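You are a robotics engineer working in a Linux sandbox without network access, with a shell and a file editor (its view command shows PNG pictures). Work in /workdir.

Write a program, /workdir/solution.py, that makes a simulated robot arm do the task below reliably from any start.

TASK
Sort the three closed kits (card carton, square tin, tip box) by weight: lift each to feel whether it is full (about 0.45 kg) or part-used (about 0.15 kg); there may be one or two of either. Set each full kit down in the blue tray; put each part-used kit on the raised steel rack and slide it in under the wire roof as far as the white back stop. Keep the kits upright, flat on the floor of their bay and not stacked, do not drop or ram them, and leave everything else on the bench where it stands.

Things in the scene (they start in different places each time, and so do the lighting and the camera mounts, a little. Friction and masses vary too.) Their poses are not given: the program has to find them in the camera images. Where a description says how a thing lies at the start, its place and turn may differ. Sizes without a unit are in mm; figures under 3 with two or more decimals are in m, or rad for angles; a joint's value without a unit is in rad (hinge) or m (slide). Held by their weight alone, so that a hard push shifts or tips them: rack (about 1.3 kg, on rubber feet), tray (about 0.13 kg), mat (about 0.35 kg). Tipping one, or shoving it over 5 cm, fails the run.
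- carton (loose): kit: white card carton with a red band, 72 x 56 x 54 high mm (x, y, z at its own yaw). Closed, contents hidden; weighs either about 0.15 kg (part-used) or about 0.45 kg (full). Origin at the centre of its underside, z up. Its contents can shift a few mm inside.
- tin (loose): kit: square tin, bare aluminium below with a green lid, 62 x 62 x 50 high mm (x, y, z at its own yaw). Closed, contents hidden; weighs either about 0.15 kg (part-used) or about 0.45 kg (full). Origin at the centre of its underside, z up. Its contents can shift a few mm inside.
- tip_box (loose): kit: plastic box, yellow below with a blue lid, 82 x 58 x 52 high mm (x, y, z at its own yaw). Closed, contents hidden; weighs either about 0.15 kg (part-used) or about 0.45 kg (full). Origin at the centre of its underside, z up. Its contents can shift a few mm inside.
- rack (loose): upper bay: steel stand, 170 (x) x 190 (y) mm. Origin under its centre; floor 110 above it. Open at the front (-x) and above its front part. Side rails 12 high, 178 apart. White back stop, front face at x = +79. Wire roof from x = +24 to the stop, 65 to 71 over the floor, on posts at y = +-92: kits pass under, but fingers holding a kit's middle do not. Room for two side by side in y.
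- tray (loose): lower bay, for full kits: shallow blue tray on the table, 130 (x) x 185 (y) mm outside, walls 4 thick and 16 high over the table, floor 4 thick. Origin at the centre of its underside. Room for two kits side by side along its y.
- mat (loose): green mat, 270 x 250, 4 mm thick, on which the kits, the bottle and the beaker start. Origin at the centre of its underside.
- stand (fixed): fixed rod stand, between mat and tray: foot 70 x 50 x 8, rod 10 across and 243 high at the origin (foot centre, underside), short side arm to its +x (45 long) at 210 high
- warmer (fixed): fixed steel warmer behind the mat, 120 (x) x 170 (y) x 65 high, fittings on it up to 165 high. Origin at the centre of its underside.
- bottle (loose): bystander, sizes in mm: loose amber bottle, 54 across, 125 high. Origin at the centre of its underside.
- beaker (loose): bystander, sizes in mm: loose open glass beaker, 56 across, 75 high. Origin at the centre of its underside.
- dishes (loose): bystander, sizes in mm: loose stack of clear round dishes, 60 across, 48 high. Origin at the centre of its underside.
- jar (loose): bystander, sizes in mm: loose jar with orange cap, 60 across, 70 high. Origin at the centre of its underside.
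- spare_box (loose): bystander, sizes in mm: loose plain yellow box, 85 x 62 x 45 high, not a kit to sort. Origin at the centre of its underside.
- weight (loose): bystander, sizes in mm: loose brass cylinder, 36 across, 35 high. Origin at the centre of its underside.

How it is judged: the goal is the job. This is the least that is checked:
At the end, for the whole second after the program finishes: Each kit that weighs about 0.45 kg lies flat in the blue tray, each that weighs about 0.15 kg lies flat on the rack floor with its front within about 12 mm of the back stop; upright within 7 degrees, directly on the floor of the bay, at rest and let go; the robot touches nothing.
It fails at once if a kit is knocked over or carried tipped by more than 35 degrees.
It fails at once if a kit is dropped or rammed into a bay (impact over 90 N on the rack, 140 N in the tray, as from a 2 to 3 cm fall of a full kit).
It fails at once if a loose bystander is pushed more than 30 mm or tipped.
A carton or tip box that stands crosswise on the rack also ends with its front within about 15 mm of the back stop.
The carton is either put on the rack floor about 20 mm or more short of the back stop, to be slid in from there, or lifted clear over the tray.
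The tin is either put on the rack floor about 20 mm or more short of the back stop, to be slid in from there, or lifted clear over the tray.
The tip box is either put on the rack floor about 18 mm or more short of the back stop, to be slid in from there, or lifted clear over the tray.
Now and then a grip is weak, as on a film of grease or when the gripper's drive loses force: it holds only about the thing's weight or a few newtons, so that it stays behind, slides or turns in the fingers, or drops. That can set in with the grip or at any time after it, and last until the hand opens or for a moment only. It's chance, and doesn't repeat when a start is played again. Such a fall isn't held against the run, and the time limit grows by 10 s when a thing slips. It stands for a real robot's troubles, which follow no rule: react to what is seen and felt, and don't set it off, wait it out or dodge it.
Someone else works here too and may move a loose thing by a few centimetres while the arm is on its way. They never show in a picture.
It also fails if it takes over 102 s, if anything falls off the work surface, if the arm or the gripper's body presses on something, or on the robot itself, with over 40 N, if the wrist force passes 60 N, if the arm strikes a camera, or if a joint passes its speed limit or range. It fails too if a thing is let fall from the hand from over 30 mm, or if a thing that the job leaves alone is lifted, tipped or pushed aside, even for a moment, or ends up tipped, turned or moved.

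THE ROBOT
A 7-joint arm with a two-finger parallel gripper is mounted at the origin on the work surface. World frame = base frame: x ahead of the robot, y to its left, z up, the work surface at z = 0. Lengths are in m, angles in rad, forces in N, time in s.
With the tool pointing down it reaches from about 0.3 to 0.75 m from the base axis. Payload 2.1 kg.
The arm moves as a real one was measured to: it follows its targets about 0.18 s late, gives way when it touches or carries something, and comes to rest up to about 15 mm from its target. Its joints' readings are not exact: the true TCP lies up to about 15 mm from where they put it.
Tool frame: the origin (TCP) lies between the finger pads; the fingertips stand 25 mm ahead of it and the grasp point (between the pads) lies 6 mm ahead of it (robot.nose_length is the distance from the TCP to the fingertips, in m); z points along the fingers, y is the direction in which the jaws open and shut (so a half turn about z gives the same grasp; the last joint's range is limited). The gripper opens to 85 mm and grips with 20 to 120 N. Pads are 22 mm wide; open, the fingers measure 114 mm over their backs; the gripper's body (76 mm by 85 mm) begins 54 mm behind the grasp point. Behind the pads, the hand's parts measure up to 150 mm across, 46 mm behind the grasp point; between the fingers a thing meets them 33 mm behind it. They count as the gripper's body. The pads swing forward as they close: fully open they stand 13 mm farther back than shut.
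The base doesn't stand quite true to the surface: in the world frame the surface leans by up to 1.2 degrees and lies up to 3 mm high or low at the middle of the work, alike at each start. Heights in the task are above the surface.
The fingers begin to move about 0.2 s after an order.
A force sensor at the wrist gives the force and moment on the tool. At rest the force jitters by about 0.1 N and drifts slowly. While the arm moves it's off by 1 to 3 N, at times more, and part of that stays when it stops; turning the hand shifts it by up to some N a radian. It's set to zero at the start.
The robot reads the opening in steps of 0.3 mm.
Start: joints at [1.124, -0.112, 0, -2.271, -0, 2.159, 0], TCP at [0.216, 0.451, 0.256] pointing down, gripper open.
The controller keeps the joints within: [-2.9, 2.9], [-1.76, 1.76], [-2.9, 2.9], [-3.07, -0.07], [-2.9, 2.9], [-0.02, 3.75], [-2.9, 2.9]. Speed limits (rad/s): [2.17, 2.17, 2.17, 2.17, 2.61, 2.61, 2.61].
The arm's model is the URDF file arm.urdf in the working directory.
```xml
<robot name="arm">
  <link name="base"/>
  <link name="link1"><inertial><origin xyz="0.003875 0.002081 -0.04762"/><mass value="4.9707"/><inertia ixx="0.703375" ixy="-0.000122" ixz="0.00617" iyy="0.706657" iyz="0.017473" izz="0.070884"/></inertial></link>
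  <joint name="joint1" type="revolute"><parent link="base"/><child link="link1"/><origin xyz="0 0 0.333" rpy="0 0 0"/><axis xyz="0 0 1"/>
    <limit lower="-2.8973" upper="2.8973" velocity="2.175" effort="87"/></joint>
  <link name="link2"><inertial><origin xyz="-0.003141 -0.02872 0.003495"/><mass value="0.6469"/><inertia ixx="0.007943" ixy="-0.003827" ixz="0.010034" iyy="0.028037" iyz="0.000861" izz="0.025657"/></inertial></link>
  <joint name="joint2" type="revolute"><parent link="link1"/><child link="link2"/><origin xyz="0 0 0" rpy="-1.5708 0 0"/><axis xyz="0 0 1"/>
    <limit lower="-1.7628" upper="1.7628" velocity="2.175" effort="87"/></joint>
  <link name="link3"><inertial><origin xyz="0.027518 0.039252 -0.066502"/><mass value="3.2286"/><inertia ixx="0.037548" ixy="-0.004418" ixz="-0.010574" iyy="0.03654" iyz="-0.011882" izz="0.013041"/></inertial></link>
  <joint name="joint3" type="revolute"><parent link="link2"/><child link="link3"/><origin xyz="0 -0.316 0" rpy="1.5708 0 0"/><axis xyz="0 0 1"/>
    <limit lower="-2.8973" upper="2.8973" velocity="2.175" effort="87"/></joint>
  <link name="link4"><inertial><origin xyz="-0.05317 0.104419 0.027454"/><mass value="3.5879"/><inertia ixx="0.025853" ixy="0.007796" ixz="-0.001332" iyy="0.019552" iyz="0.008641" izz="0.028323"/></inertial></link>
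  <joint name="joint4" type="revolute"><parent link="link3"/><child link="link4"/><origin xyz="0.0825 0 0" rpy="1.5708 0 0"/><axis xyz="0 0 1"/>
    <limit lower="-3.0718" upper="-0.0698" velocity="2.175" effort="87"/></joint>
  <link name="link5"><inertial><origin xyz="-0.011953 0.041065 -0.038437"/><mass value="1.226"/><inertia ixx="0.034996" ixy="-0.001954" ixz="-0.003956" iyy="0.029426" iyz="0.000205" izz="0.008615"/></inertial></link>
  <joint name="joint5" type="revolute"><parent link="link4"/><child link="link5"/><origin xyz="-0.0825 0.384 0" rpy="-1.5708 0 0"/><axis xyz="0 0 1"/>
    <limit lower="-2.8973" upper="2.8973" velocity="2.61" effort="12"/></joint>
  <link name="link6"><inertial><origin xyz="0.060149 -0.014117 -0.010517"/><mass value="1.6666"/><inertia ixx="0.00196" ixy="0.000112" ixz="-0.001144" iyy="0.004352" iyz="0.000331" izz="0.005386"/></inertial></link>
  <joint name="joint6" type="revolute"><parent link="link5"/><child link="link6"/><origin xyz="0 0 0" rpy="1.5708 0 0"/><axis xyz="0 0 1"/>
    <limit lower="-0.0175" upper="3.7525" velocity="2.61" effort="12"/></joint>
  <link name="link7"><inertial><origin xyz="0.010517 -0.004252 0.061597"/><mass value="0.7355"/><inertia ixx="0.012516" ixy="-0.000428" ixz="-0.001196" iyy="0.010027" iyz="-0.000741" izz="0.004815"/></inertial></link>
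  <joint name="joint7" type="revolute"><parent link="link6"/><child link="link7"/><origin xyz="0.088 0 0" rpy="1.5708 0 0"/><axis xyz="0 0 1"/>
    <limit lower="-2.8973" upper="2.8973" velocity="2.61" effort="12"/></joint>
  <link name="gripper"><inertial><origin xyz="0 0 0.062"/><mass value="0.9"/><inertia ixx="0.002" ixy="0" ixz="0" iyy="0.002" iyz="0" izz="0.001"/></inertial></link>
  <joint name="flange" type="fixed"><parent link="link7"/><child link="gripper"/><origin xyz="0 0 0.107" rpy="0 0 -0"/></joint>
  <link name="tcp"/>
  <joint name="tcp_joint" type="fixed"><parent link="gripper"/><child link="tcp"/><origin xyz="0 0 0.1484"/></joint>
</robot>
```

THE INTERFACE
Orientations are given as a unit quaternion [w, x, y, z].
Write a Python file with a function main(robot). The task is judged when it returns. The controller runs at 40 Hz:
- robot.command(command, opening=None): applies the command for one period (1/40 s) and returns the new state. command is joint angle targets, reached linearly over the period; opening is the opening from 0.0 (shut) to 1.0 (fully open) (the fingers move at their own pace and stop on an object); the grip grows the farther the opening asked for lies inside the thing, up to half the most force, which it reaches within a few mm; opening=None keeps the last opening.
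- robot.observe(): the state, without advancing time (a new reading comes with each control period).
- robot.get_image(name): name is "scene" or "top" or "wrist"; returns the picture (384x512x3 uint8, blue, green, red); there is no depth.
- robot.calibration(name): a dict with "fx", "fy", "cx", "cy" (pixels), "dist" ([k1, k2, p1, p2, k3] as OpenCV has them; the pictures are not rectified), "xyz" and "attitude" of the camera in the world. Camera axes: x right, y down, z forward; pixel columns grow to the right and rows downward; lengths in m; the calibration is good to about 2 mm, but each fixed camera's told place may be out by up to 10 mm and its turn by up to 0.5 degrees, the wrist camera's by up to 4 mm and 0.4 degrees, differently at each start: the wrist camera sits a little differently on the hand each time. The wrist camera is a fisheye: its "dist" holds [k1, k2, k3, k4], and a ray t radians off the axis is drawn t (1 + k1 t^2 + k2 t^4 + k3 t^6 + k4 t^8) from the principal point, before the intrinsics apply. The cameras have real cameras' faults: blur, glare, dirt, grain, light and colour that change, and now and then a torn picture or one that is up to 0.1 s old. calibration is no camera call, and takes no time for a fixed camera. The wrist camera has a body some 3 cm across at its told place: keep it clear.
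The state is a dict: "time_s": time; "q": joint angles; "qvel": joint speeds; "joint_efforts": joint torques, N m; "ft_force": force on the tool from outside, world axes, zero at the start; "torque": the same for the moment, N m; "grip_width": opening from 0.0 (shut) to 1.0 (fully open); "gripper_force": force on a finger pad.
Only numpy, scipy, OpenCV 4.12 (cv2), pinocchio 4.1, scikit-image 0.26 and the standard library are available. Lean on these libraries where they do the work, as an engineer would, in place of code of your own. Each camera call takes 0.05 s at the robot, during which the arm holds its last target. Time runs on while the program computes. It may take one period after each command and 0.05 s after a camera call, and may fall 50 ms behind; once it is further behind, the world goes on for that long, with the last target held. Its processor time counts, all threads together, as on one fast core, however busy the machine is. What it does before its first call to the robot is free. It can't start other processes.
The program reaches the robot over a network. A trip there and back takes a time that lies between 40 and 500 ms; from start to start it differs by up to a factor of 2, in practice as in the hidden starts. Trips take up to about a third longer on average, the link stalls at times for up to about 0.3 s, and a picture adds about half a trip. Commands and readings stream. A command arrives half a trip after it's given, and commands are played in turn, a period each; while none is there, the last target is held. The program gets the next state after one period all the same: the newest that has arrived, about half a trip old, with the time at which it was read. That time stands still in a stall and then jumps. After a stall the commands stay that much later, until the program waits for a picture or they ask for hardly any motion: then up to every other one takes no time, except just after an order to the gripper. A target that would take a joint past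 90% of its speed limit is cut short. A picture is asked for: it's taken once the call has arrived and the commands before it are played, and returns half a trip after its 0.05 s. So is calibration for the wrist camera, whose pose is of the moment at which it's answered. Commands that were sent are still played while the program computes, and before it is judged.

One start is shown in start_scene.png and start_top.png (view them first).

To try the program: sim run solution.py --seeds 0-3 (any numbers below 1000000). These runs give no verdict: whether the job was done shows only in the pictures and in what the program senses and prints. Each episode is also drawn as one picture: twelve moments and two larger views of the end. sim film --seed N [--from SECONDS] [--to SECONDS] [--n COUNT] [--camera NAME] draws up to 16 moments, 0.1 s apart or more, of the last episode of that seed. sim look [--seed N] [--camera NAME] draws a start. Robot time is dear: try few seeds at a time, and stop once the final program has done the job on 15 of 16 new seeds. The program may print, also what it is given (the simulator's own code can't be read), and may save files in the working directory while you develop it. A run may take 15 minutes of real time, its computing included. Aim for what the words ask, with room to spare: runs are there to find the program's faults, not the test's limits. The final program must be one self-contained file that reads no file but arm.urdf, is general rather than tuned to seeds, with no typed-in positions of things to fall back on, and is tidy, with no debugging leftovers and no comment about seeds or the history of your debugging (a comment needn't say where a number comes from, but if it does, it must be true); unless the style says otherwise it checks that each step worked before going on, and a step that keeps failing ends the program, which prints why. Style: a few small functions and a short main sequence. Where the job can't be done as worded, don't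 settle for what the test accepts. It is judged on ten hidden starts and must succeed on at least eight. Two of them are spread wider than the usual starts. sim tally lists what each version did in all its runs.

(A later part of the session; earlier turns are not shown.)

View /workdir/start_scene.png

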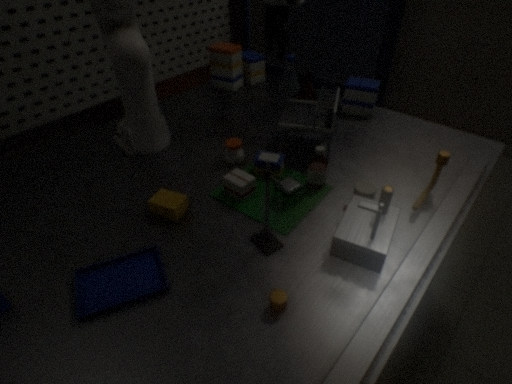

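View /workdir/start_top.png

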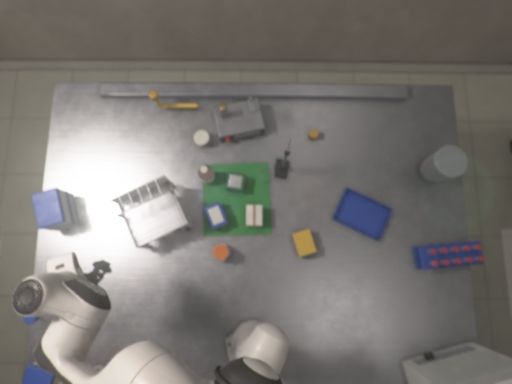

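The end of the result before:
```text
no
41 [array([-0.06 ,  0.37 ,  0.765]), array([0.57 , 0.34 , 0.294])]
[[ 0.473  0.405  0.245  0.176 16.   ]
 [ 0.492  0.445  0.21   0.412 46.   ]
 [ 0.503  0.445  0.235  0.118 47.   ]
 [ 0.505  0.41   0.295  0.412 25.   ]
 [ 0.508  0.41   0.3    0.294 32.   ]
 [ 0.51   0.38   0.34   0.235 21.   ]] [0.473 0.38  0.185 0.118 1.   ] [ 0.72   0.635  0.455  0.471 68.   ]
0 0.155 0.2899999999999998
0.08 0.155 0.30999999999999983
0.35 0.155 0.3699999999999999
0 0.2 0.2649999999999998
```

```bash
cd /workdir && cat -n solution.py | sed -n 1,470p
```

```bash
cd /workdir && cat -n solution.py | sed -n 470,900p
```

```text
     1	"""Sort three kits by weight: full ones into the tray, part-used ones under the rack's roof.
     2	
     3	Things are found by fitting models of their edges to the pictures: roughly in the top camera,
     4	then exactly in the wrist camera, just before the hand goes to them. A thing's pose is a pin.SE3.
     5	A hand pose is (x, y, z, yaw, tilt), where a positive tilt points the fingers ahead of the hand.
     6	"""
     7	from copy import copy
     8	from dataclasses import dataclass
     9	from itertools import product
    10	
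    11	import cv2
    12	import numpy as np
    13	import pinocchio as pin
    14	from scipy.interpolate import CubicSpline
    15	from scipy.optimize import least_squares
    16	
    17	cv2.setNumThreads(1)
    18	
    19	MM = 1e-3
    20	PERIOD = 1 / 40
    21	TRIES = 5
    22	MAX_GAP = 85 * MM           # between the open pads
    23	LOOK_HEIGHT = 0.31          # of the TCP; the fingers clear everything on the bench
    24	CARRY_HEIGHT = 0.155        # of a kit's underside; clears the bottle and the rack's rails
    25	GRIP_HEIGHT = 42 * MM       # of the TCP over a kit's underside
    26	FULL_WEIGHT, USED_WEIGHT = 0.45 * 9.81, 0.15 * 9.81
    27	ENOUGH_SEEN = 0.45          # of a thing's edges, for a fit to count
    28	FIRM_GRIP = 20              # N on a pad
    29	STOP_X = 79 * MM            # the back stop's face, in the rack's frame
    30	PUSH_GAP = 24 * MM          # two fingertips, a little apart, keep a pushed kit square
    31	
    32	
    33	class Failure(Exception):
    34	    """The job can't go on."""
    35	
    36	
    37	class Retry(Exception):
    38	    """This try at a kit went wrong; look again and start over."""
    39	
    40	
    41	# ---------------------------------------------------------------- geometry
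    42	
    43	def placed(x=0.0, y=0.0, z=0.0, yaw=0.0, tilt=0.0):
    44	    return pin.SE3(pin.rpy.rpyToMatrix(0.0, -tilt, yaw), np.array([x, y, z], float))
    45	
    46	
    47	def apply(pose, points):
    48	    return points @ pose.rotation.T + pose.translation
    49	
    50	
    51	def yaw_of(pose):
    52	    return np.arctan2(pose.rotation[1, 0], pose.rotation[0, 0])
    53	
    54	
    55	def level(pose):
    56	    return placed(*pose.translation, yaw_of(pose))
    57	
    58	
    59	def hand_pose(pose):
    60	    return np.r_[pose.translation, yaw_of(pose), np.arcsin(pose.rotation[2, 0])]
    61	
    62	
    63	def wrap(angle, period=2 * np.pi):
    64	    return (angle + period / 2) % period - period / 2
    65	
    66	
    67	def bearing(point):
    68	    return np.arctan2(point[1], point[0])
    69	
    70	
    71	def corners(low, high):
    72	    return np.array(list(product(*zip(low, high))))
    73	
    74	
    75	# ---------------------------------------------------------------- the things
    76	
    77	def outline(points, z, colour, sign):
    78	    """Level edges round a counter-clockwise polygon, in mm. The sign is +1 if there is more of
    79	    the colour inside than outside, -1 if there is less, and 0 if it can be either."""
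    80	    points = np.c_[points, np.full(len(points), z)] * MM
    81	    return [(a, b, colour, sign) for a, b in zip(points, np.roll(points, -1, axis=0))]
    82	
    83	
    84	def rectangle(length, width, z, colour, sign, x=0, y=0):
    85	    """Edges in the order +y, -x, -y, +x."""
    86	    unit = np.array([(1, 1), (-1, 1), (-1, -1), (1, -1)])
    87	    return outline(unit * (length / 2, width / 2) + (x, y), z, colour, sign)
    88	
    89	
    90	def ring(radius, z, colour, sign):
    91	    angles = (np.arange(16) + 0.5) * np.pi / 8
    92	    return outline(radius * np.c_[np.cos(angles), np.sin(angles)], z, colour, sign)
    93	
    94	
    95	@dataclass(eq=False)
    96	class Thing:
    97	    name: str
    98	    size: tuple                 # mm; of a bay: the length and width of its floor, and its height
    99	    edges: list
   100	    contrast: float = 0.06      # of an edge that counts as half seen
   101	    pose: pin.SE3 = None
   102	    bay: "Thing" = None         # where a kit belongs, once it is weighed
   103	    was_moved: bool = False
   104	    done: bool = False
   105	
   106	    def __post_init__(self):
   107	        self.size = np.array(self.size) * MM
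   108	
   109	    def box(self):
   110	        return self.size * (-0.5, -0.5, 0), self.size * (0.5, 0.5, 1)
   111	
   112	
   113	RACK = Thing("rack", (170, 178, 110), [
   114	    *(e for y in (-92, 92) for e in rectangle(106, 6, 122, "grey", 1, x=-32, y=y)[:3]),  # rails
   115	    *rectangle(106, 178, 110, "grey", 1, x=-32)[::2],                                    # floor
   116	    *(rectangle(170, 52, 110, "grey", 0, y=y)[1] for y in (-62, 62)),                    # front
   117	    *rectangle(3, 70, 110, "grey", 1, x=-86.3)[1::2],                                    # label
   118	    *(e for y in 2 * (-79, 79) for e in rectangle(11, 13, 4, "grey", -1, x=-85.5, y=y)[:3]),  # feet
   119	    *rectangle(6, 184, 178, "grey", 0, x=27)[1::2],                                      # roof
   120	    *(e for y in range(-64, 65, 32) for e in rectangle(44, 4, 178, "grey", 0, x=54, y=y)[::2]),
   121	    rectangle(6, 190, 180, "grey", 1, x=82)[3],                                          # stop
   122	    rectangle(6, 178, 110, "grey", 1, x=82)[1],
   123	    # In glare the steel outshines the white parts, so the outline also counts either way round.
   124	    *(e for y in (-92, 92) for e in rectangle(170, 6, 122, "grey", 0, y=y)[::2]),
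   125	    rectangle(170, 178, 110, "grey", 0)[1],
   126	    rectangle(6, 190, 180, "grey", 0, x=82)[3],
   127	    rectangle(6, 178, 110, "grey", 0, x=82)[1]], contrast=0.04)
   128	TRAY = Thing("tray", (122, 177, 4), rectangle(130, 185, 16, "blue", 1))
   129	MAT = Thing("mat", (270, 250, 4), rectangle(270, 250, 4, "green", 1))
   130	STAND = Thing("stand", (70, 50, 8), rectangle(70, 50, 8, "grey", -1), contrast=0.1)
   131	BOTTLE = Thing("bottle", (54, 54, 125),     # cap, top of the label, foot
   132	               ring(13, 125, "grey", 1) + ring(13, 125, "grey", 0) + ring(26, 62, "red", 1)
   133	               + ring(26, 62, "grey", 0) + ring(27, 6, "green", -1), contrast=0.05)
   134	BEAKER = Thing("beaker", (56, 56, 75),      # rim, foot
   135	               ring(29, 75, "green", -1) + ring(29, 75, "grey", 1) + ring(25, 75, "grey", -1)
   136	               + ring(27, 3, "green", -1), contrast=0.02)
   137	TAPE = rectangle(74, 7, 54, "blue", -1)
   138	KITS = [    # The lids are drawn as they appear, about 1 mm wider all round than the bodies.
   139	    # The carton's sides can be as white as its top, so its foot and the tape's ends count too.
   140	    Thing("carton", (72, 56, 54), rectangle(74, 58, 54, "grey", 1) + rectangle(73, 57, 0, "grey", 1)
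   141	          + rectangle(74, 58, 54, "grey", 0)[::2] + TAPE + 7 * TAPE[1::2]),
   142	    Thing("tin", (62, 62, 50),
   143	          rectangle(47, 47, 50, "grey", 1) + rectangle(47, 47, 50, "green", -1)),
   144	    Thing("tip box", (82, 58, 52),
   145	          rectangle(84, 60, 52, "blue", 1) + rectangle(83, 59, 23, "blue", 1)
   146	          + rectangle(61.5, 41, 52, "blue", -1) + rectangle(61.5, 41, 52, "grey", 1))]
   147	
   148	
   149	def kits_for(bay):
   150	    return [kit for kit in KITS if kit.bay is bay]
   151	
   152	
   153	def hand_boxes(gap):
   154	    """The hand as boxes about the TCP (x ahead, y along the jaws, z up)."""
   155	    half = gap / 2 / MM
   156	    boxes = [((-38, -43, 48), (38, 43, 140)),           # body
   157	             ((-95, -40, 100), (-40, 0, 140)),          # camera
   158	             ((-50, -50, 140), (50, 50, 400))]          # wrist
   159	    for side in (-1, 1):
   160	        boxes += [((-11, side * half, -22), (11, side * (half + 15), 20)),      # finger
   161	                  ((-20, side * half, 20), (20, side * (half + 32), 90))]       # knuckle
   162	    return [np.sort(box, axis=0) * MM for box in boxes]
   163	
   164	
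   165	def obstacles(but):
   166	    """What the hand could hit, as upright cylinders: rows of (x, y, top, radius)."""
   167	    rows = []
   168	
   169	    def add(thing, points, radius):
   170	        if thing.pose is not None and thing is not but:
   171	            rows.extend((*point, radius) for point in apply(thing.pose, np.array(points)))
   172	
   173	    add(BOTTLE, [(0, 0, 100 * MM)], 27 * MM)
   174	    add(BOTTLE, [(0, 0, 125 * MM)], 15 * MM)
   175	    add(BEAKER, [(0, 0, 75 * MM)], 28 * MM)
   176	    add(STAND, [(0, 0, 250 * MM), (20 * MM, 0, 225 * MM), (40 * MM, 0, 225 * MM)], 10 * MM)
   177	    across = np.linspace(-92, 92, 9) * MM
   178	    add(RACK, [(x, y, 181 * MM) for x in (30 * MM, 80 * MM) for y in across], 6 * MM)
   179	    add(RACK, [(x, y, 122 * MM) for x in 0.9 * across for y in across[::8]], 4 * MM)
   180	    for kit in KITS:
   181	        length, width, height = kit.size - (20 * MM, 20 * MM, 0)
   182	        add(kit, list(product(np.linspace(-length, length, 4) / 2,
   183	                              np.linspace(-width, width, 4) / 2, [height])), 12 * MM)
   184	    return np.array(rows)
   185	
   186	
   187	def clearance(pose, boxes, cylinders):
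   188	    """The least room beside the boxes, with the hand at this pose or anywhere above it."""
   189	    tops = apply(placed(*pose[:4]).inverse(), cylinders[:, :3])
   190	    room = np.inf
   191	    for low, high in boxes:
   192	        beside = np.linalg.norm((tops - np.clip(tops, low, high))[:, :2], axis=1) - cylinders[:, 3]
   193	        room = beside.min(initial=room, where=tops[:, 2] > low[2])
   194	    return room
   195	
   196	
   197	# ---------------------------------------------------------------- seeing
   198	
   199	class View:
   200	    """One picture: its colour channels, its camera's pose, and which of its pixels are of use."""
   201	
   202	    def __init__(self, image, lens, pose):
   203	        self.lens, self.pose = lens, pose
   204	        b, g, r = cv2.split(cv2.GaussianBlur(image.astype(np.float32), (0, 0), 0.7))
   205	        grey = (b + g + r) / 3
   206	        light = cv2.blur(cv2.blur(grey, (21, 21)), (21, 21)) + 15
   207	        self.channels = {"grey": grey / light, "blue": (b - r) / light,
   208	                         "green": (g - (r + b) / 2) / light, "red": (r - g) / light}
   209	        self.usable = np.pad(np.ones_like(grey)[4:-4, 4:-4], 4)
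   210	
   211	    def project(self, points):
   212	        """World points to pixels. (OpenCV's routines are too slow here, as they add Jacobians.)"""
   213	        local = apply(self.pose.inverse(), points)
   214	        depth = np.maximum(local[..., 2], 0.01)
   215	        x, y = local[..., 0] / depth, local[..., 1] / depth
   216	        r2, k = x * x + y * y + 1e-12, self.lens["dist"]
   217	        if len(k) == 4:
   218	            angle = np.arctan(np.sqrt(r2))
   219	            scale = angle * np.polyval([*k[::-1], 1], angle ** 2) / np.sqrt(r2)
   220	            u, v = x * scale, y * scale
   221	        else:
   222	            scale = np.polyval([k[4], k[1], k[0], 1], np.minimum(r2, 1.5))
   223	            u = x * scale + 2 * k[2] * x * y + k[3] * (r2 + 2 * x * x)
   224	            v = y * scale + 2 * k[3] * x * y + k[2] * (r2 + 2 * y * y)
   225	        return np.stack([self.lens["fx"] * u + self.lens["cx"],
   226	                         self.lens["fy"] * v + self.lens["cy"]], axis=-1)
   227	
   228	    def hide(self, pose, box):
   229	        """Leave out the pixels that a box covers."""
   230	        hull = cv2.convexHull(self.project(apply(pose, corners(*box))).astype(np.int32))
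   231	        cv2.fillConvexPoly(self.usable, hull, 0)
   232	        cv2.polylines(self.usable, [hull], True, 0, 9)
   233	
   234	    def without(self, things):
   235	        view = copy(self)
   236	        view.usable = self.usable.copy()
   237	        for thing in things:
   238	            view.hide(thing.pose, thing.box())
   239	        return view
   240	
   241	
   242	def read(channel, pixels):
   243	    return cv2.remap(channel, pixels.astype(np.float32), None, cv2.INTER_LINEAR,
   244	                     borderMode=cv2.BORDER_REPLICATE)
   245	
   246	
   247	def spread(a, b, step):
   248	    count = max(1, round(np.linalg.norm(b - a) / step))
   249	    return a + np.outer((np.arange(count) + 0.5) / count, b - a)
   250	
   251	
   252	def search(view, thing, guess, span, turn, cell, allowed=None):
   253	    """The best (score, pose) over a grid of shifts and turns from a guess. The picture is laid
   254	    on the plane of each edge; edges along x and edges along y must both match for a good score."""
   255	    radius = max(np.linalg.norm(end[:2]) for edge in thing.edges for end in edge[:2])
   256	    steps, rim = int(span / cell), int(radius / cell) + 2
   257	    axis, side = np.arange(-steps - rim, steps + rim + 1) * cell, 2 * steps + 1
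   258	    grid = np.dstack(np.meshgrid(axis, axis, [0.0], indexing="ij"))
   259	    layers = {}
   260	    for z, colour in {(a[2], colour) for a, _, colour, _ in thing.edges}:
   261	        pixels = view.project(apply(guess, grid + (0, 0, z)))
   262	        slope = np.array(np.gradient(read(view.channels[colour], pixels)))
   263	        usable = read(view.usable, pixels)
   264	        layers[z, colour] = np.array([*slope * usable / (np.hypot(*slope) + thing.contrast), usable])
   265	    barred = 0 if allowed is None else ~allowed(apply(guess, grid[rim:-rim, rim:-rim]))
   266	    strokes = [(spread(a, b, 3 * cell) / cell, (b - a) / np.linalg.norm(b - a), a[2], colour, sign)
   267	               for a, b, colour, sign in thing.edges]
   268	    matches = []
   269	    for yaw in np.linspace(-turn, turn, 2 * round(turn * radius / (1.5 * cell)) + 1):
   270	        sums, counts = np.zeros((2, 2, side, side), np.float32), np.zeros((2, 1, 1))
   271	        rotation = placed(yaw=yaw).rotation[:2]
   272	        for points, tangent, z, colour, sign in strokes:
   273	            cells = np.round(points @ rotation.T).astype(int) + rim
   274	            low, high = cells.min(axis=0), cells.max(axis=0) + side
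   275	            gx, gy, usable = layers[z, colour][:, low[0]:high[0], low[1]:high[1]]
   276	            tx, ty = (rotation @ tangent).tolist()
   277	            across = gy * tx - gx * ty
   278	            match = np.array([sign * across if sign else abs(across) - abs(gx * tx + gy * ty), usable])
   279	            group = int(abs(tangent[1]) > abs(tangent[0]))
   280	            counts[group] += len(cells)
   281	            for i, j in (cells - low).tolist():
   282	                sums[group] += match[:, i:i + side, j:j + side]
   283	        means = np.maximum(sums[:, 0], 0) / (0.8 * sums[:, 1] + 0.2 * counts)
   284	        score = np.sqrt(means.prod(axis=0)) - barred
   285	        i, j = np.unravel_index(score.argmax(), score.shape)
   286	        matches.append((score[i, j], guess * placed(axis[i + rim], axis[j + rim], 0, yaw)))
   287	    return best(matches)
   288	
   289	
   290	def best(matches):
   291	    return max(matches, key=lambda match: match[0])
   292	
   293	
   294	def refine(view, thing, start, lift, lean):
   295	    """Fit a pose to the edges near it, letting it rise by about lift and tip by about lean. Returns
   296	    the pose and the share of the edges in view that it explains, along x or y, whichever is less."""
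   297	    samples = [(point, (b - a) / np.linalg.norm(b - a), colour, sign)
   298	               for a, b, colour, sign in thing.edges for point in spread(a, b, 3 * MM)]
   299	    points, tangents, colours, signs = map(np.array, zip(*samples))
   300	    slack = np.array([20 * MM, 20 * MM, lift, lean, lean, 0.2])
   301	    change, rows = np.zeros(6), np.arange(len(points))
   302	    facing = np.cross(start.actInv(view.pose).translation - points, tangents)[:, 2] > 0
   303	    exposed = facing | (points[:, 2] >= thing.size[2])      # a thing hides its far, lower edges
   304	
   305	    def pixels(change, points=points):
   306	        return view.project(apply(start * pin.exp6(change * slack), points))
   307	
   308	    for reach in (7, 4, 3):
   309	        at = pixels(change)
   310	        along = pixels(change, points + tangents * MM) - at
   311	        along /= np.linalg.norm(along, axis=1, keepdims=True)
   312	        inward = along[:, ::-1] * (1, -1)
   313	        offsets = np.arange(-reach - 1, reach + 1.1, 0.25)
   314	        lines = at[:, None] + offsets[:, None] * inward[:, None]
   315	        profile = np.zeros(lines.shape[:2])
   316	        for colour, shift in product(set(colours), (-2, 0, 2)):
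   317	            mine = colours == colour
   318	            profile[mine] += read(view.channels[colour], lines[mine] + shift * along[mine, None]) / 3
   319	        rise, offsets = profile[:, 8:] - profile[:, :-8], offsets[4:-4]
   320	        rise = np.where(signs[:, None] == 0, abs(rise), rise * signs[:, None])
   321	        peak = (rise * np.exp(-0.3 * (offsets / reach) ** 2)).argmax(axis=1)
   322	        usable = exposed & (read(view.usable, lines).min(axis=1) > 0.99)
   323	        strength = np.clip(rise[rows, peak] / (2 * thing.contrast), 0, 1) * usable
   324	        targets = at + offsets[peak, None] * inward
   325	
   326	        def misses(change):
   327	            return ((pixels(change) - targets) * inward).sum(axis=1)
   328	
   329	        def costs(change):      # far misses count for little; the slack stays a plain spring
   330	            return np.r_[0.4 * np.sqrt(strength) * np.arcsinh(1.5 * misses(change)), change]
   331	
   332	        change = least_squares(costs, change, max_nfev=6).x
   333	    explained = (abs(misses(change)) < 1.8) & (strength > 0.25)
   334	    crosswise = abs(tangents[:, 1]) > abs(tangents[:, 0])
   335	    share = min(explained[group].sum() / max(usable[group].sum(), 0.2 * group.sum())
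   336	                for group in (crosswise, ~crosswise))
   337	    return start * pin.exp6(change * slack), share
   338	
   339	
   340	def find(view, thing, guess, span=50 * MM, turn=0.35, cell=2 * MM, rises=(), lift=10 * MM):
   341	    """The thing's exact pose in a wrist picture, or None if it isn't near the guess.
   342	    Rises are further heights to try, in mm over the guess."""
   343	    matches = [search(view, thing, guess, span, turn, cell)]
   344	    sight = view.pose.translation - matches[0][1].translation
   345	    for rise in rises:
   346	        nearer = placed(*sight * rise * MM / sight[2]) * matches[0][1]
   347	        matches.append(search(view, thing, nearer, 14 * MM, 0.025, cell))
   348	    score, pose = best(matches)
   349	    pose, share = refine(view, thing, pose, lift, 0.005)
   350	    return pose if score > 0.17 and share > ENOUGH_SEEN else None
   351	
   352	
   353	def camera_pose(lens):
   354	    return pin.SE3(pin.Quaternion(*map(float, lens["attitude"])).matrix(), np.array(lens["xyz"]))
   355	
   356	
   357	def clear_of(things, distance):
   358	    """A test for places that are in reach and at least this far from the things."""
   359	    def allowed(places):
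   360	        free = abs(np.hypot(places[..., 0], places[..., 1]) - 0.55) < 0.25
   361	        for pose in (thing.pose for thing in things if thing.pose is not None):
   362	            free &= np.linalg.norm((places - pose.translation)[..., :2], axis=-1) > distance
   363	        return free
   364	    return allowed
   365	
   366	
   367	# ---------------------------------------------------------------- the arm
   368	
   369	class Arm:
   370	    """Smooth hand motions, the gripper, the force sensor and the wrist camera.
   371	
   372	    The arm is a set of soft springs with friction, so each target leads the wanted joint angles
   373	    by the stretch that gives the torque needed. The constants are rounded from fits to its logs.
   374	    """
   375	    STIFFNESS, HAND_STIFFNESS = np.diag([40.0, 30, 50, 25, 35, 25, 10]), np.diag([400] * 3 + [15] * 3)
   376	    DAMPING, HAND_DAMPING = np.diag([4.0, 6, 5, 5, 3, 2, 1]), np.diag([37] * 3 + [2] * 3)
   377	    FRICTION = np.array([0.65, 1.12, 0.45, 1.2, 0.95, 0.46, 0.53])
   378	    BIAS = np.array([-0.1, -0.5, 0.1, -0.28, 0.18, -0.07, 0.0])
   379	    TOP_SPEED = 1.4     # rad/s
   380	    FLIP = pin.SE3(np.diag([1.0, -1, -1]), np.zeros(3))     # the tool frame's z points down
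   381	
   382	    def __init__(self, robot):
   383	        self.model = pin.buildModelFromUrdf("arm.urdf")
   384	        self.data = self.model.createData()
   385	        self.tcp, self.flange = self.model.getFrameId("tcp"), self.model.getFrameId("gripper")
   386	        self.robot, self.state = robot, robot.observe()
   387	        self.q = np.array(self.state["q"])
   388	        self.pose = hand_pose(self.hand())
   389	        self.lens = robot.calibration("wrist")
   390	        self.mount = self.hand().actInv(camera_pose(self.lens))
   391	        self.opening, self.load, self.unloaded = 1.0, 0.0, 0.0
   392	
   393	    def forward(self, q):
   394	        pin.framesForwardKinematics(self.model, self.data, np.asarray(q, float))
   395	        return self.data.oMf[self.tcp] * self.FLIP
   396	
   397	    def inverse(self, pose, q):
   398	        """Joint angles for a hand pose, from nearby ones; the third joint stays as it is."""
   399	        goal = placed(*pose) * self.FLIP
   400	        for _ in range(40):
   401	            error = pin.log6((self.forward(q) * self.FLIP).actInv(goal)).vector
   402	            if np.linalg.norm(error) < 1e-5:
   403	                if np.all(q > self.model.lowerPositionLimit + 0.05) \
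   404	                        and np.all(q < self.model.upperPositionLimit - 0.05):
   405	                    return q
   406	                break
   407	            jacobian = pin.computeFrameJacobian(self.model, self.data, q, self.tcp)
   408	            q = q + np.insert(np.linalg.solve(np.delete(jacobian, 2, axis=1), error), 2, 0)
   409	        raise Failure(f"the hand can't reach {np.round(pose, 3)}")
   410	
   411	    def hand(self):
   412	        return self.forward(self.state["q"])
   413	
   414	    def gap(self):
   415	        return self.state["grip_width"] * MAX_GAP
   416	
   417	    def step(self, q, speed=np.zeros(7), acceleration=np.zeros(7)):
   418	        jacobian = pin.computeFrameJacobian(self.model, self.data, q, self.flange,
   419	                                            pin.LOCAL_WORLD_ALIGNED)
   420	        torque = (pin.rnea(self.model, self.data, q, speed, acceleration).copy()
   421	                  - pin.computeGeneralizedGravity(self.model, self.data, q)
   422	                  + (self.DAMPING + jacobian.T @ self.HAND_DAMPING @ jacobian) @ speed
   423	                  + self.FRICTION * np.tanh(speed / 0.005) + self.BIAS + self.load * jacobian[2])
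   424	        springs = self.STIFFNESS + jacobian.T @ self.HAND_STIFFNESS @ jacobian
   425	        self.state = self.robot.command(q + np.linalg.solve(springs, torque), self.opening)
   426	        self.q = q
   427	
   428	    def rest(self, seconds):
   429	        """Hold still; returns the mean force over the last 0.1 s."""
   430	        forces = []
   431	        for _ in range(round(seconds / PERIOD)):
   432	            self.step(self.q)
   433	            forces.append(self.state["ft_force"])
   434	        return np.mean(forces[-4:], axis=0)
   435	
   436	    def settle(self, stop=None):
   437	        """Hold until the readings have caught up with the commands and the arm is still."""
   438	        sent, still = self.state["time_s"], 0
   439	        while still < 3 and self.state["time_s"] < sent + 1.2:
   440	            self.step(self.q)
   441	            if stop and stop():
   442	                return True
   443	            there = np.linalg.norm(self.hand().translation - self.pose[:3]) < 15 * MM
   444	            quiet = abs(self.state["qvel"]).max() < 0.025
   445	            still = still + 1 if there and quiet and self.state["time_s"] > sent + 0.15 else 0
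   446	        return False
   447	
   448	    def follow(self, poses, stop=None, settle=True):
   449	        """Pass through one hand pose a period. If stop() comes true, stay there and say so."""
   450	        path = [self.q]
   451	        for pose in poses:
   452	            path.append(self.inverse(pose, path[-1]))
   453	        slower = max(1.0, abs(np.diff(path, axis=0)).max() / PERIOD / self.TOP_SPEED)
   454	        ticks = np.linspace(0, 1, int(slower * len(poses)) + 1)
   455	        path = CubicSpline(np.linspace(0, 1, len(path)), path)(np.r_[ticks, 1])
   456	        speeds = np.gradient(path, PERIOD, axis=0)
   457	        accelerations = np.gradient(speeds, PERIOD, axis=0)
   458	        for q, speed, acceleration in zip(path[1:], speeds[1:], accelerations[1:]):
   459	            self.step(q, speed, acceleration)
   460	            if stop and stop():
   461	                self.pose = hand_pose(self.forward(q))
   462	                return True
   463	        self.pose = np.array(poses[-1])
   464	        return settle and self.settle(stop)
   465	
   466	    def move(self, *goals, speed=0.45, stop=None, settle=True):
   467	        """Move straight from goal to goal, rounding the corners a little."""
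   468	        legs = np.diff([self.pose, *goals], axis=0)
   469	        lengths = np.linalg.norm(legs * (1, 1, 1, 0.3, 0.3), axis=1)
   470	        spans = np.maximum(np.sqrt(4.5 * lengths), 1.875 * lengths / speed).clip(0.3)
```

```text
   470	        spans = np.maximum(np.sqrt(4.5 * lengths), 1.875 * lengths / speed).clip(0.3)
   471	        overlaps = 0.35 * np.minimum(spans[1:], spans[:-1])
   472	        starts = np.r_[0, np.cumsum(spans[:-1] - overlaps)]
   473	        times = np.arange(PERIOD, starts[-1] + spans[-1] + PERIOD, PERIOD)
   474	        u = ((times[:, None] - starts) / spans).clip(0, 1)
   475	        return self.follow(self.pose + (u ** 3 * (10 - 15 * u + 6 * u * u)) @ legs, stop, settle)
   476	
   477	    def creep(self, goal, speed, stop):
   478	        """Move at a slow, even speed; at a touch, stop pressing and say so."""
   479	        count = int(np.linalg.norm((goal - self.pose)[:3]) / speed / PERIOD) + 2
   480	        touched = self.follow(np.linspace(self.pose, goal, count)[1:], stop)
   481	        if touched:
   482	            self.relax()
   483	        return touched
   484	
   485	    def relax(self):
   486	        """Take the place where the hand is as its target."""
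   487	        self.pose = np.r_[self.hand().translation, self.pose[3:]]
   488	        self.q = self.inverse(self.pose, self.q)
   489	
   490	    def aimed(self, goal):
   491	        """A nearby goal, shifted by as much as the resting arm is now short of its target."""
   492	        return goal + (self.pose - hand_pose(self.hand())) * (1, 1, 1, 1, 0)
   493	
   494	    def feels(self, direction, newtons):
   495	        """A test for the force along a direction having grown by this much from now."""
   496	        before = self.rest(0.1)
   497	        return lambda: (self.state["ft_force"] - before) @ direction > newtons
   498	
   499	    def fingers(self, gap):
   500	        """Work the fingers and wait until they are there or have stopped on something."""
   501	        self.opening, gaps = min(gap / MAX_GAP, 1.0), []
   502	        sent = self.state["time_s"]
   503	        while abs(self.gap() - self.opening * MAX_GAP) > 1.5 * MM and len(gaps) < 60:
   504	            self.step(self.q)
   505	            gaps.append(self.gap())
   506	            if self.state["time_s"] > sent + 0.5 and np.ptp(gaps[-5:]) < 0.4 * MM \
   507	                    and self.state["gripper_force"] > 5:
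   508	                break
   509	
   510	    def view(self):
   511	        image = cv2.medianBlur(self.robot.get_image("wrist"), 3)
   512	        self.state = self.robot.observe()
   513	        view = View(image, self.lens, self.hand() * self.mount)
   514	        for box in hand_boxes(self.gap())[3:] + [np.array([(-8, -70, 45), (40, 70, 90)]) * MM]:
   515	            view.hide(self.hand(), box)
   516	        return view
   517	
   518	
   519	# ---------------------------------------------------------------- looking about
   520	
   521	def spot(view, thing, guess, span, turn, cell, allowed):
   522	    score, thing.pose = search(view, thing, guess, span, turn, cell, allowed)
   523	    if score < 0.08:
   524	        raise Failure(f"can't find the {thing.name} in the top camera")
   525	
   526	
   527	def survey_bench(arm):
   528	    """Rough poses of everything from the top camera. The rack is hard to make out in glare, so
   529	    the wrist camera has to confirm it."""
   530	    lens = arm.robot.calibration("top")
   531	    image = np.median([arm.robot.get_image("top") for _ in range(3)], axis=0)
   532	    view, bench, anywhere = View(image, lens, camera_pose(lens)), placed(x=0.5), clear_of([], 0)
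   533	    spot(view, MAT, bench, 0.6, np.pi / 2, 7 * MM, anywhere)
   534	    spot(view, TRAY, bench, 0.6, np.pi / 2, 7 * MM, clear_of([MAT], 0.15))
   535	    outward = bearing(TRAY.pose.translation)
   536	    TRAY.pose = placed(*TRAY.pose.translation, outward + wrap(yaw_of(TRAY.pose) - outward, np.pi))
   537	    between = placed(*(MAT.pose.translation + TRAY.pose.translation) / 2)
   538	    spot(view, STAND, between, 0.25, np.pi / 2, 4 * MM, clear_of([MAT, TRAY], 0.1))
   539	    for kit in KITS:
   540	        spot(view, kit, MAT.pose * placed(z=MAT.size[2]), 0.14, np.pi / 2, 3 * MM, anywhere)
   541	    view, free, ruled_out = view.without([MAT]), clear_of([MAT, TRAY], 0.2), []
   542	    for _ in range(4):
   543	        spot(view, RACK, bench, 0.6, 1.0, 5 * MM, lambda p: free(p) & clear_of(ruled_out, 0.08)(p))
   544	        try:
   545	            return survey(arm, RACK, rises=(-16, -8, 8, 16))
   546	        except Failure as why:
   547	            print(why)
   548	            ruled_out.append(copy(RACK))
   549	    raise Failure("can't find the rack")
   550	
   551	
   552	def look_from_above(arm, pose, ahead, yaw=None):
   553	    """Bring the hand high over a place, where the wrist camera sees all round it."""
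   554	    def high(xy, yaw):
   555	        return np.r_[xy * np.clip(np.hypot(*xy), 0.33, 0.73) / np.hypot(*xy), LOOK_HEIGHT, yaw, 0]
   556	
   557	    yaw = bearing(pose.translation) if yaw is None else yaw
   558	    goal = high(pose.translation[:2] + ahead * np.array([np.cos(yaw), np.sin(yaw)]), yaw)
   559	    rise = [high(arm.pose[:2], arm.pose[3])] if arm.pose[2] < LOOK_HEIGHT - 10 * MM else []
   560	    arm.move(*rise, goal)
   561	
   562	
   563	def locate(arm, thing, covers=(), **options):
   564	    """Update a thing's pose from the wrist camera, leaving out what some kits cover of it.
   565	    Returns the view that showed it, or None."""
   566	    for _ in range(2):
   567	        view = arm.view()
   568	        pose = find(view.without(covers), thing, thing.pose, **options)
   569	        if pose is not None:
   570	            thing.pose = level(pose)
   571	            return view
   572	    return None
   573	
   574	
   575	def survey(arm, place, **options):
   576	    """Look at the mat or a bay from above, from a second spot if need be, and update its pose."""
   577	    for ahead in (35 * MM, -10 * MM):
   578	        look_from_above(arm, place.pose, ahead, None if place is MAT else yaw_of(place.pose))
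   579	        view = locate(arm, place, kits_for(place), span=75 * MM,
   580	                      turn=0.25, cell=4 * MM if place is MAT else 2 * MM, **options)
   581	        if view:
   582	            return view
   583	    raise Failure(f"can't see the {place.name} from above")
   584	
   585	
   586	def survey_mat(arm, unseen=()):
   587	    """Update the mat and what stands on and beside it. Things that the wrist camera has not yet
   588	    seen shift with the mat, which takes out most of the top camera's error."""
   589	    before = MAT.pose
   590	    view = survey(arm, MAT)
   591	    for thing in unseen:
   592	        thing.pose = placed(*MAT.pose.translation - before.translation) * thing.pose
   593	    top = MAT.pose * placed(z=MAT.size[2])
   594	    waiting = [kit for kit in KITS if not kit.done]
   595	    for kit in waiting:
   596	        guess = placed(*kit.pose.translation[:2], top.translation[2], yaw_of(kit.pose))
   597	        kit.pose = find(view, kit, guess, span=60 * MM, turn=0.5, lift=1 * MM) or kit.pose
   598	    for thing, others in ((BOTTLE, waiting), (BEAKER, [*waiting, BOTTLE])):
   599	        score, pose = search(view, thing, top, 0.14, 0, 2 * MM, clear_of(others, 55 * MM))
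   600	        thing.pose = pose if score > 0.13 else None
   601	    STAND.pose = find(view, STAND, STAND.pose, span=40 * MM, lift=1 * MM) or STAND.pose
   602	    return view
   603	
   604	
   605	def look_again(arm, kit, lost):
   606	    """Find a kit again: just where the hand put it or, if it is lost, anywhere round there."""
   607	    def distance(place):
   608	        return np.linalg.norm((kit.pose.translation - place.pose.translation)[:2])
   609	
   610	    def seen_in(view, floors, span, turn, least_score, least_share):
   611	        guesses = [placed(*kit.pose.translation[:2], z, yaw_of(kit.pose)) for z in floors]
   612	        score, pose = best(search(view, kit, guess, span, turn, 2 * MM) for guess in guesses)
   613	        pose, share = refine(view, kit, pose, 1 * MM, 0.005)
   614	        lid = apply(pose, corners((-12 * MM, -12 * MM, kit.size[2]), (12 * MM, 12 * MM, kit.size[2])))
   615	        tint = np.median(read(view.channels["blue"], view.project(lid[None])))
   616	        if score > least_score and share > least_share and tint > -0.3:     # not the yellow box
   617	            kit.pose = level(pose)
   618	            return True
   619	        return False
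   620	
   621	    arm.load = 0.0
   622	    place = min((MAT, TRAY, RACK), key=distance)
   623	    view = survey_mat(arm) if place is MAT else survey(arm, place)
   624	    floor, bench = (thing.pose.translation[2] + thing.size[2] for thing in (place, MAT))
   625	    if not lost and seen_in(view, [floor], 30 * MM, 0.3, 0.2, 0.3):
   626	        return
   627	    floors = [floor, bench] if place is RACK else [bench]
   628	    if seen_in(view, floors, 0.14, np.pi / 2, 0.4, ENOUGH_SEEN):
   629	        return
   630	    for ahead in (25 * MM, -60 * MM, 90 * MM):
   631	        look_from_above(arm, kit.pose, ahead)
   632	        if seen_in(arm.view(), [*floors, bench + kit.size[2]], 0.18, np.pi / 2, 0.28, 0.55):
   633	            return
   634	    raise Failure(f"can't find the {kit.name} standing upright")
   635	
   636	
   637	# ---------------------------------------------------------------- picking up
   638	
   639	def plan_grasp(kit):
   640	    """The grasp that best trades room beside the hand against slack between the fingers:
   641	    (room, grip, slack), where the grip is the hand's pose in the kit's frame."""
   642	    cylinders, options = obstacles(but=kit), []
   643	    slacks = (12,) if BOTTLE.pose is None or BEAKER.pose is None else (23, 17, 12, 9)
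   644	    for quarter, shift, slack in product(range(4), np.arange(-18, 19, 6) * MM, np.array(slacks) * MM):
   645	        length, width = np.roll(kit.size[:2], quarter)
   646	        grip = placed(yaw=quarter * np.pi / 2) * placed(x=shift, z=GRIP_HEIGHT)
   647	        pose = hand_pose(kit.pose * grip)
   648	        twist = abs(wrap(pose[3] - bearing(pose)))
   649	        if width + slack < MAX_GAP + 0.5 * MM and abs(shift) < length / 2 - 17 * MM and twist < 2.0:
   650	            room = clearance(pose, hand_boxes(width + slack), cylinders)
   651	            merit = min(room, 18 * MM) + 0.35 * slack - 0.2 * abs(shift) - 2 * MM * twist - 0.4 * width
   652	            options.append((merit, room, grip, slack))
   653	    return best(options)[1:]
   654	
   655	
   656	def width_in(kit, grip):
   657	    return abs(grip.rotation[:, 1]) @ kit.size
   658	
   659	
   660	def close_in(arm, kit):
   661	    """Bring the open fingers down round a kit, and return the grip."""
   662	    room, grip, slack = plan_grasp(kit)
   663	    if room < -3 * MM:
   664	        raise Failure(f"no room for the hand round the {kit.name}")
   665	    arm.opening = min(1.0, (width_in(kit, grip) + slack) / MAX_GAP)
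   666	    hover, planned_for = placed(z=kit.size[2] - GRIP_HEIGHT + 38 * MM) * grip, kit.pose
   667	    goal = hand_pose(kit.pose * hover)
   668	    arm.move(np.r_[goal[:2], arm.pose[2] - 30 * MM, goal[3:]], goal)
   669	    for _ in range(3):
   670	        if not locate(arm, kit, span=35 * MM, turn=0.3, rises=(-6, 6)):
   671	            raise Retry("it is not under the hand")
   672	        shift = np.linalg.norm((kit.pose.translation - planned_for.translation)[:2])
   673	        if shift > max(room, 12 * MM) and not kit.was_moved:
   674	            kit.was_moved = True
   675	            raise Retry("it has been moved, so the grasp needs planning again")
   676	        off = arm.hand().actInv(kit.pose * hover)
   677	        if (abs(off.translation[:2]) < (10 * MM, 0.25 * slack)).all() and abs(yaw_of(off)) < 0.04:
   678	            break
   679	        arm.move(arm.aimed(hand_pose(kit.pose * hover)))
   680	    if arm.move(arm.aimed(hand_pose(kit.pose * grip)), speed=0.09, stop=arm.feels((0, 0, 1), 4.0)):
   681	        arm.relax()
   682	        raise Retry("a finger met something on the way down")
   683	    return grip
   684	
   685	
   686	def held_pose(arm, view, kit, gripped):
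   687	    """The kit's pose in the hand as the camera shows it, or None. Since it was gripped it may
   688	    have slid down and swung in the fingers."""
   689	    matches = []
   690	    for slide, swing in product(np.arange(0, 26, 5) * MM, (0, -0.2, 0.2)):
   691	        guess = arm.hand() * placed(z=-slide, tilt=swing) * gripped
   692	        score, pose = search(view, kit, guess, 6 * MM, 0, 1.5 * MM)
   693	        matches.append((score - 0.5 * abs(swing) - slide, pose))
   694	    pose, share = refine(view, kit, best(matches)[1], 5 * MM, 0.03)
   695	    return arm.hand().actInv(pose) if share > 0.35 else None
   696	
   697	
   698	def pick_up(arm, kit):
   699	    """Grip a kit, lift it a little and weigh it. Returns its pose in the hand."""
   700	    grip = close_in(arm, kit)
   701	    gripped, width = grip.inverse(), width_in(kit, grip)
   702	    arm.unloaded = arm.rest(0.1)[2]
   703	    arm.fingers(width - 20 * MM)
   704	    grasp, arm.load = arm.pose, (FULL_WEIGHT + USED_WEIGHT) / 2
   705	    if abs(arm.gap() - width) > 5 * MM:
   706	        let_go(arm)
   707	        raise Retry("the fingers did not close on its sides")
   708	    arm.move(grasp + (0, 0, 22 * MM, 0, 0), speed=0.1)
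   709	    held = held_pose(arm, arm.view(), kit, gripped)
   710	    weight = arm.unloaded - arm.rest(0.2)[2]
   711	    nearest = min(FULL_WEIGHT, USED_WEIGHT, key=lambda w: abs(w - weight))
   712	    moved = held is None or np.linalg.norm(held.translation - gripped.translation) > 11 * MM
   713	    unclear = abs(weight - nearest) > 0.7 + 0.12 * nearest
   714	    if moved or unclear or arm.state["gripper_force"] < FIRM_GRIP:
   715	        if arm.gap() > width - 5 * MM:
   716	            lower(arm, grasp)
   717	        let_go(arm)
   718	        raise Retry(f"it did not come up firmly held ({weight:.1f} N felt)")
   719	    arm.load, kit.bay = weight, TRAY if nearest == FULL_WEIGHT else RACK
   720	    print(f"{kit.name}: {weight / 9.81:.2f} kg, goes to the {kit.bay.name}")
   721	    # The jaws centre the kit, so any sideways offset seen is an error in the camera's mount.
   722	    centred = placed(y=-np.clip(held.translation[1], -4 * MM, 4 * MM))
   723	    arm.mount = centred * arm.mount
   724	    return centred * placed(*held.translation, yaw_of(gripped))
   725	
   726	
   727	# ---------------------------------------------------------------- putting down
   728	
   729	def kit_box(kit, held):
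   730	    points = apply(held, corners(*kit.box()))
   731	    return points.min(axis=0), points.max(axis=0)
   732	
   733	
   734	def hand_over(target, held):
   735	    """The hand pose that puts the held kit at a target, level, with the jaws along its y."""
   736	    lean = np.arctan2(held.rotation[0, 2], held.rotation[2, 2])
   737	    tilt = np.clip(lean, -0.25, 0.25) if abs(lean) > 0.1 else 0.0
   738	    return hand_pose(target * placed(tilt=tilt) * placed(*-held.translation))
   739	
   740	
   741	def choose_slot(kit, held):
   742	    """A free place for the kit on the floor of its bay, in the bay's frame."""
   743	    bay, (low, high) = kit.bay, kit_box(kit, held)
   744	    y = (bay.size[1] - (high - low)[1]) / 2 - 12 * MM
   745	    taken = [np.sign(bay.pose.actInv(other.pose).translation[1])
   746	             for other in kits_for(bay) if other.done]
   747	    slots = [placed(x * MM, side * y, bay.size[2]) for side in (-1, 1) if side not in taken
   748	             for x in (((high - low)[0] / 2 / MM - 73,) if bay is RACK else (0, -7, 7))]
   749	    if not slots:
   750	        raise Failure(f"no room left in the {bay.name}")
   751	    boxes, cylinders = hand_boxes(MAX_GAP), obstacles(but=kit)
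   752	    return max(slots, key=lambda slot: min(
   753	        25 * MM, clearance(hand_over(bay.pose * slot, held), boxes, cylinders)))
   754	
   755	
   756	def plan_route(start, goal, boxes, cylinders):
   757	    """Waypoints at the goal's height that bend towards the base as far as it takes to keep clear
   758	    of tall things; failing that, a way over them."""
   759	    start = np.r_[start[:2], goal[2], start[3:]]
   760	    needed = min(35 * MM, *(clearance(pose, boxes, cylinders) - 3 * MM for pose in (start, goal)))
   761	    for pull, share in product((0, 0.05, 0.1, 0.15, 0.2), (0.5, 0.2, 0.8)):
   762	        via = start + share * (goal - start)
   763	        via[:2] *= max(0.32 / np.hypot(*via[:2]), 1 - pull / np.hypot(*via[:2]))
   764	        path = np.r_[np.linspace(start, via, 10), np.linspace(via, goal, 10)]
   765	        if min(clearance(pose, boxes, cylinders) for pose in path) >= needed:
   766	            return [start, via, goal] if pull else [start, goal]
   767	    return [np.r_[pose[:2], LOOK_HEIGHT + 20 * MM, pose[3:]] for pose in (start, goal)] + [goal]
   768	
   769	
   770	def carry(arm, kit, held, *goals):
   771	    """Move with the kit in the hand, and check that it is still there."""
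   772	    gap = arm.gap()
   773	    lost = arm.move(*goals, speed=0.35, stop=lambda: arm.gap() < gap - 6 * MM)
   774	    kit.pose = arm.hand() * held
   775	    if lost or arm.unloaded - arm.rest(0.1)[2] < 0.4 * arm.load:
   776	        raise Retry("it slipped from the fingers")
   777	
   778	
   779	def lower(arm, goal):
   780	    """Lower the held kit until something takes its weight; returns how far over the goal that was."""
   781	    def pressing():
   782	        return arm.state["ft_force"][2] > arm.unloaded + 1.5
   783	
   784	    weight = arm.load
   785	    arm.move(goal + (0, 0, 7 * MM, 0, 0), speed=0.09, stop=pressing, settle=False)
   786	    for _ in range(3):
   787	        arm.creep(goal - (0, 0, 16 * MM, 0, 0), 0.025, pressing)
   788	        arm.load = 0.0
   789	        supported = arm.rest(0.3)[2] > arm.unloaded - 0.4 * weight
   790	        arm.load = weight
   791	        if supported:
   792	            return arm.hand().translation[2] - goal[2]
   793	    raise Failure("felt no floor under the kit")
   794	
   795	
   796	def let_go(arm):
   797	    arm.load = 0.0
   798	    arm.relax()
   799	    arm.fingers(arm.gap() + 14 * MM)
   800	
   801	
   802	def put_in_bay(arm, kit, gripped):
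   803	    """Carry the kit over its place, come lower while the camera keeps track of the bay and of
   804	    how the kit sits in the hand, and set it down."""
   805	    bay, slot, held = kit.bay, choose_slot(kit, gripped), gripped
   806	    goal = hand_over(bay.pose * slot * placed(z=CARRY_HEIGHT - bay.size[2]), held)
   807	    boxes = hand_boxes(arm.gap()) + [kit_box(kit, held)]
   808	    carry(arm, kit, held, *plan_route(arm.pose, goal, boxes, obstacles(but=kit)))
   809	    touches, last_look = 0, 35 * MM
   810	    for _ in range(7):
   811	        view = arm.view()
   812	        now = held_pose(arm, view, kit, gripped) or held
   813	        if now.translation[2] < gripped.translation[2] - 7 * MM or now.rotation[2, 2] < np.cos(0.1):
   814	            held = now
   815	        kit.pose = arm.hand() * held
   816	        seen = find(view.without(kits_for(bay)), bay, bay.pose, turn=0.25, rises=(-5, 5))
   817	        if seen is None:        # more of the bay shows from higher up
   818	            last_look += 25 * MM
   819	            carry(arm, kit, held, arm.pose + (0, 0, 25 * MM, 0, 0))
   820	            continue
   821	        bay.pose = level(seen)
   822	        goal = arm.aimed(hand_over(bay.pose * slot, held))
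   823	        off = abs(goal - arm.pose)
   824	        if np.hypot(*off[:2]) < 12 * MM and off[3:].max() < 0.07 and off[2] < last_look + 25 * MM:
   825	            # An early touch means a wall or a rail, unless a fresh look changes nothing.
   826	            touches += 1
   827	            if lower(arm, goal) < 9 * MM or touches > 1:
   828	                kit.pose = level(arm.hand() * held)
   829	                return let_go(arm)
   830	        hover = goal + (0, 0, last_look, 0, 0)
   831	        above = np.r_[hover[:2], arm.pose[2] - 30 * MM, hover[3:]]
   832	        carry(arm, kit, held, *([above, hover] if above[2] > hover[2] else [hover]))
   833	    raise Failure(f"can't bring the {kit.name} down in the {bay.name}")
   834	
   835	
   836	def footprint(kit):
   837	    """The lowest and the highest corner of a kit's box in its bay's frame."""
   838	    return kit_box(kit, kit.bay.pose.actInv(kit.pose))
   839	
   840	
   841	def in_bay(kit):
   842	    """Whether a kit stands on the floor of its bay, in one half of it, and square to it."""
   843	    if kit.bay is None:
   844	        return False
   845	    (low, high), (length, width, floor) = footprint(kit), kit.bay.size
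   846	    overhang = 15 * MM if kit.bay is RACK else 2 * MM
   847	    return (max(-low[0], high[0]) < length / 2 + overhang and abs(low[2] - floor) < 15 * MM
   848	            and max(-low[1], high[1]) < width / 2 + 2 * MM and max(low[1], -high[1]) > 3 * MM
   849	            and abs(wrap(yaw_of(kit.pose) - yaw_of(kit.bay.pose), np.pi / 2)) < 0.25)
   850	
   851	
   852	def rack_has_stayed(arm):
   853	    """Whether a look from close by still matches the rack best where it was."""
   854	    pose = search(arm.view().without(kits_for(RACK)), RACK, RACK.pose, 40 * MM, 0.1, 2 * MM)[1]
   855	    return np.linalg.norm(pose.translation - RACK.pose.translation) < 7 * MM
   856	
   857	
   858	def slide_in(arm, kit, beyond):
   859	    """Get the fingertips behind a kit on the rack's floor and push until the back stop is felt,
   860	    but no farther than a little beyond where it should be."""
   861	    low, high = footprint(kit)
   862	    y, turn = (low[1] + high[1]) / 2, yaw_of(kit.pose) - yaw_of(RACK.pose)
   863	    length = kit.size[round(turn / (np.pi / 2)) % 2]
   864	
   865	    def tips_at(x, z=22 * MM):
   866	        """The hand pose that puts the pads' leading corner there. The nearer the roof, the
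   867	        farther the hand leans back, to keep the knuckles clear of it."""
   868	        tilt = np.interp(x, (-80 * MM, 10 * MM), (0.08, 0.35))
   869	        return hand_pose(RACK.pose * placed(x, y, RACK.size[2] + z, 0, tilt)
   870	                         * placed(x=-11 * MM, z=24.5 * MM))
   871	
   872	    behind = tips_at(low[0] - 14 * MM)
   873	    arm.move(np.r_[behind[:2], arm.pose[2] + 8 * MM, behind[3:]], speed=0.25, settle=False)
   874	    arm.opening = PUSH_GAP / MAX_GAP
   875	    arm.move(behind, speed=0.25)
   876	    arm.fingers(PUSH_GAP)
   877	    resists = arm.feels(-RACK.pose.rotation[:, 0], 3.0)
   878	    near, home = (arm.aimed(tips_at(STOP_X - length + x)) for x in (-9 * MM, beyond))
   879	    arm.move(near, speed=0.1, stop=resists, settle=False)
   880	    arm.creep(home, 0.015, resists)
   881	    kit.pose = RACK.pose * placed(STOP_X - length / 2, y, RACK.size[2], turn)
   882	    arm.move(tips_at(-25 * MM, 35 * MM), settle=False)
   883	    arm.opening = 1.0
   884	
   885	
   886	# ---------------------------------------------------------------- the job
   887	
   888	def sort(arm, kit):
   889	    """Put one kit where its weight says, and see that it is there."""
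   890	    beyond = 4 * MM
   891	    for _ in range(TRIES):
   892	        try:
   893	            if not in_bay(kit):
   894	                put_in_bay(arm, kit, pick_up(arm, kit))
   895	                if kit.bay is RACK and not rack_has_stayed(arm):
   896	                    look_again(arm, kit, lost=False)
   897	            if kit.bay is RACK and in_bay(kit):
   898	                slide_in(arm, kit, beyond)
   899	                beyond += 3 * MM
   900	            look_again(arm, kit, lost=False)
```

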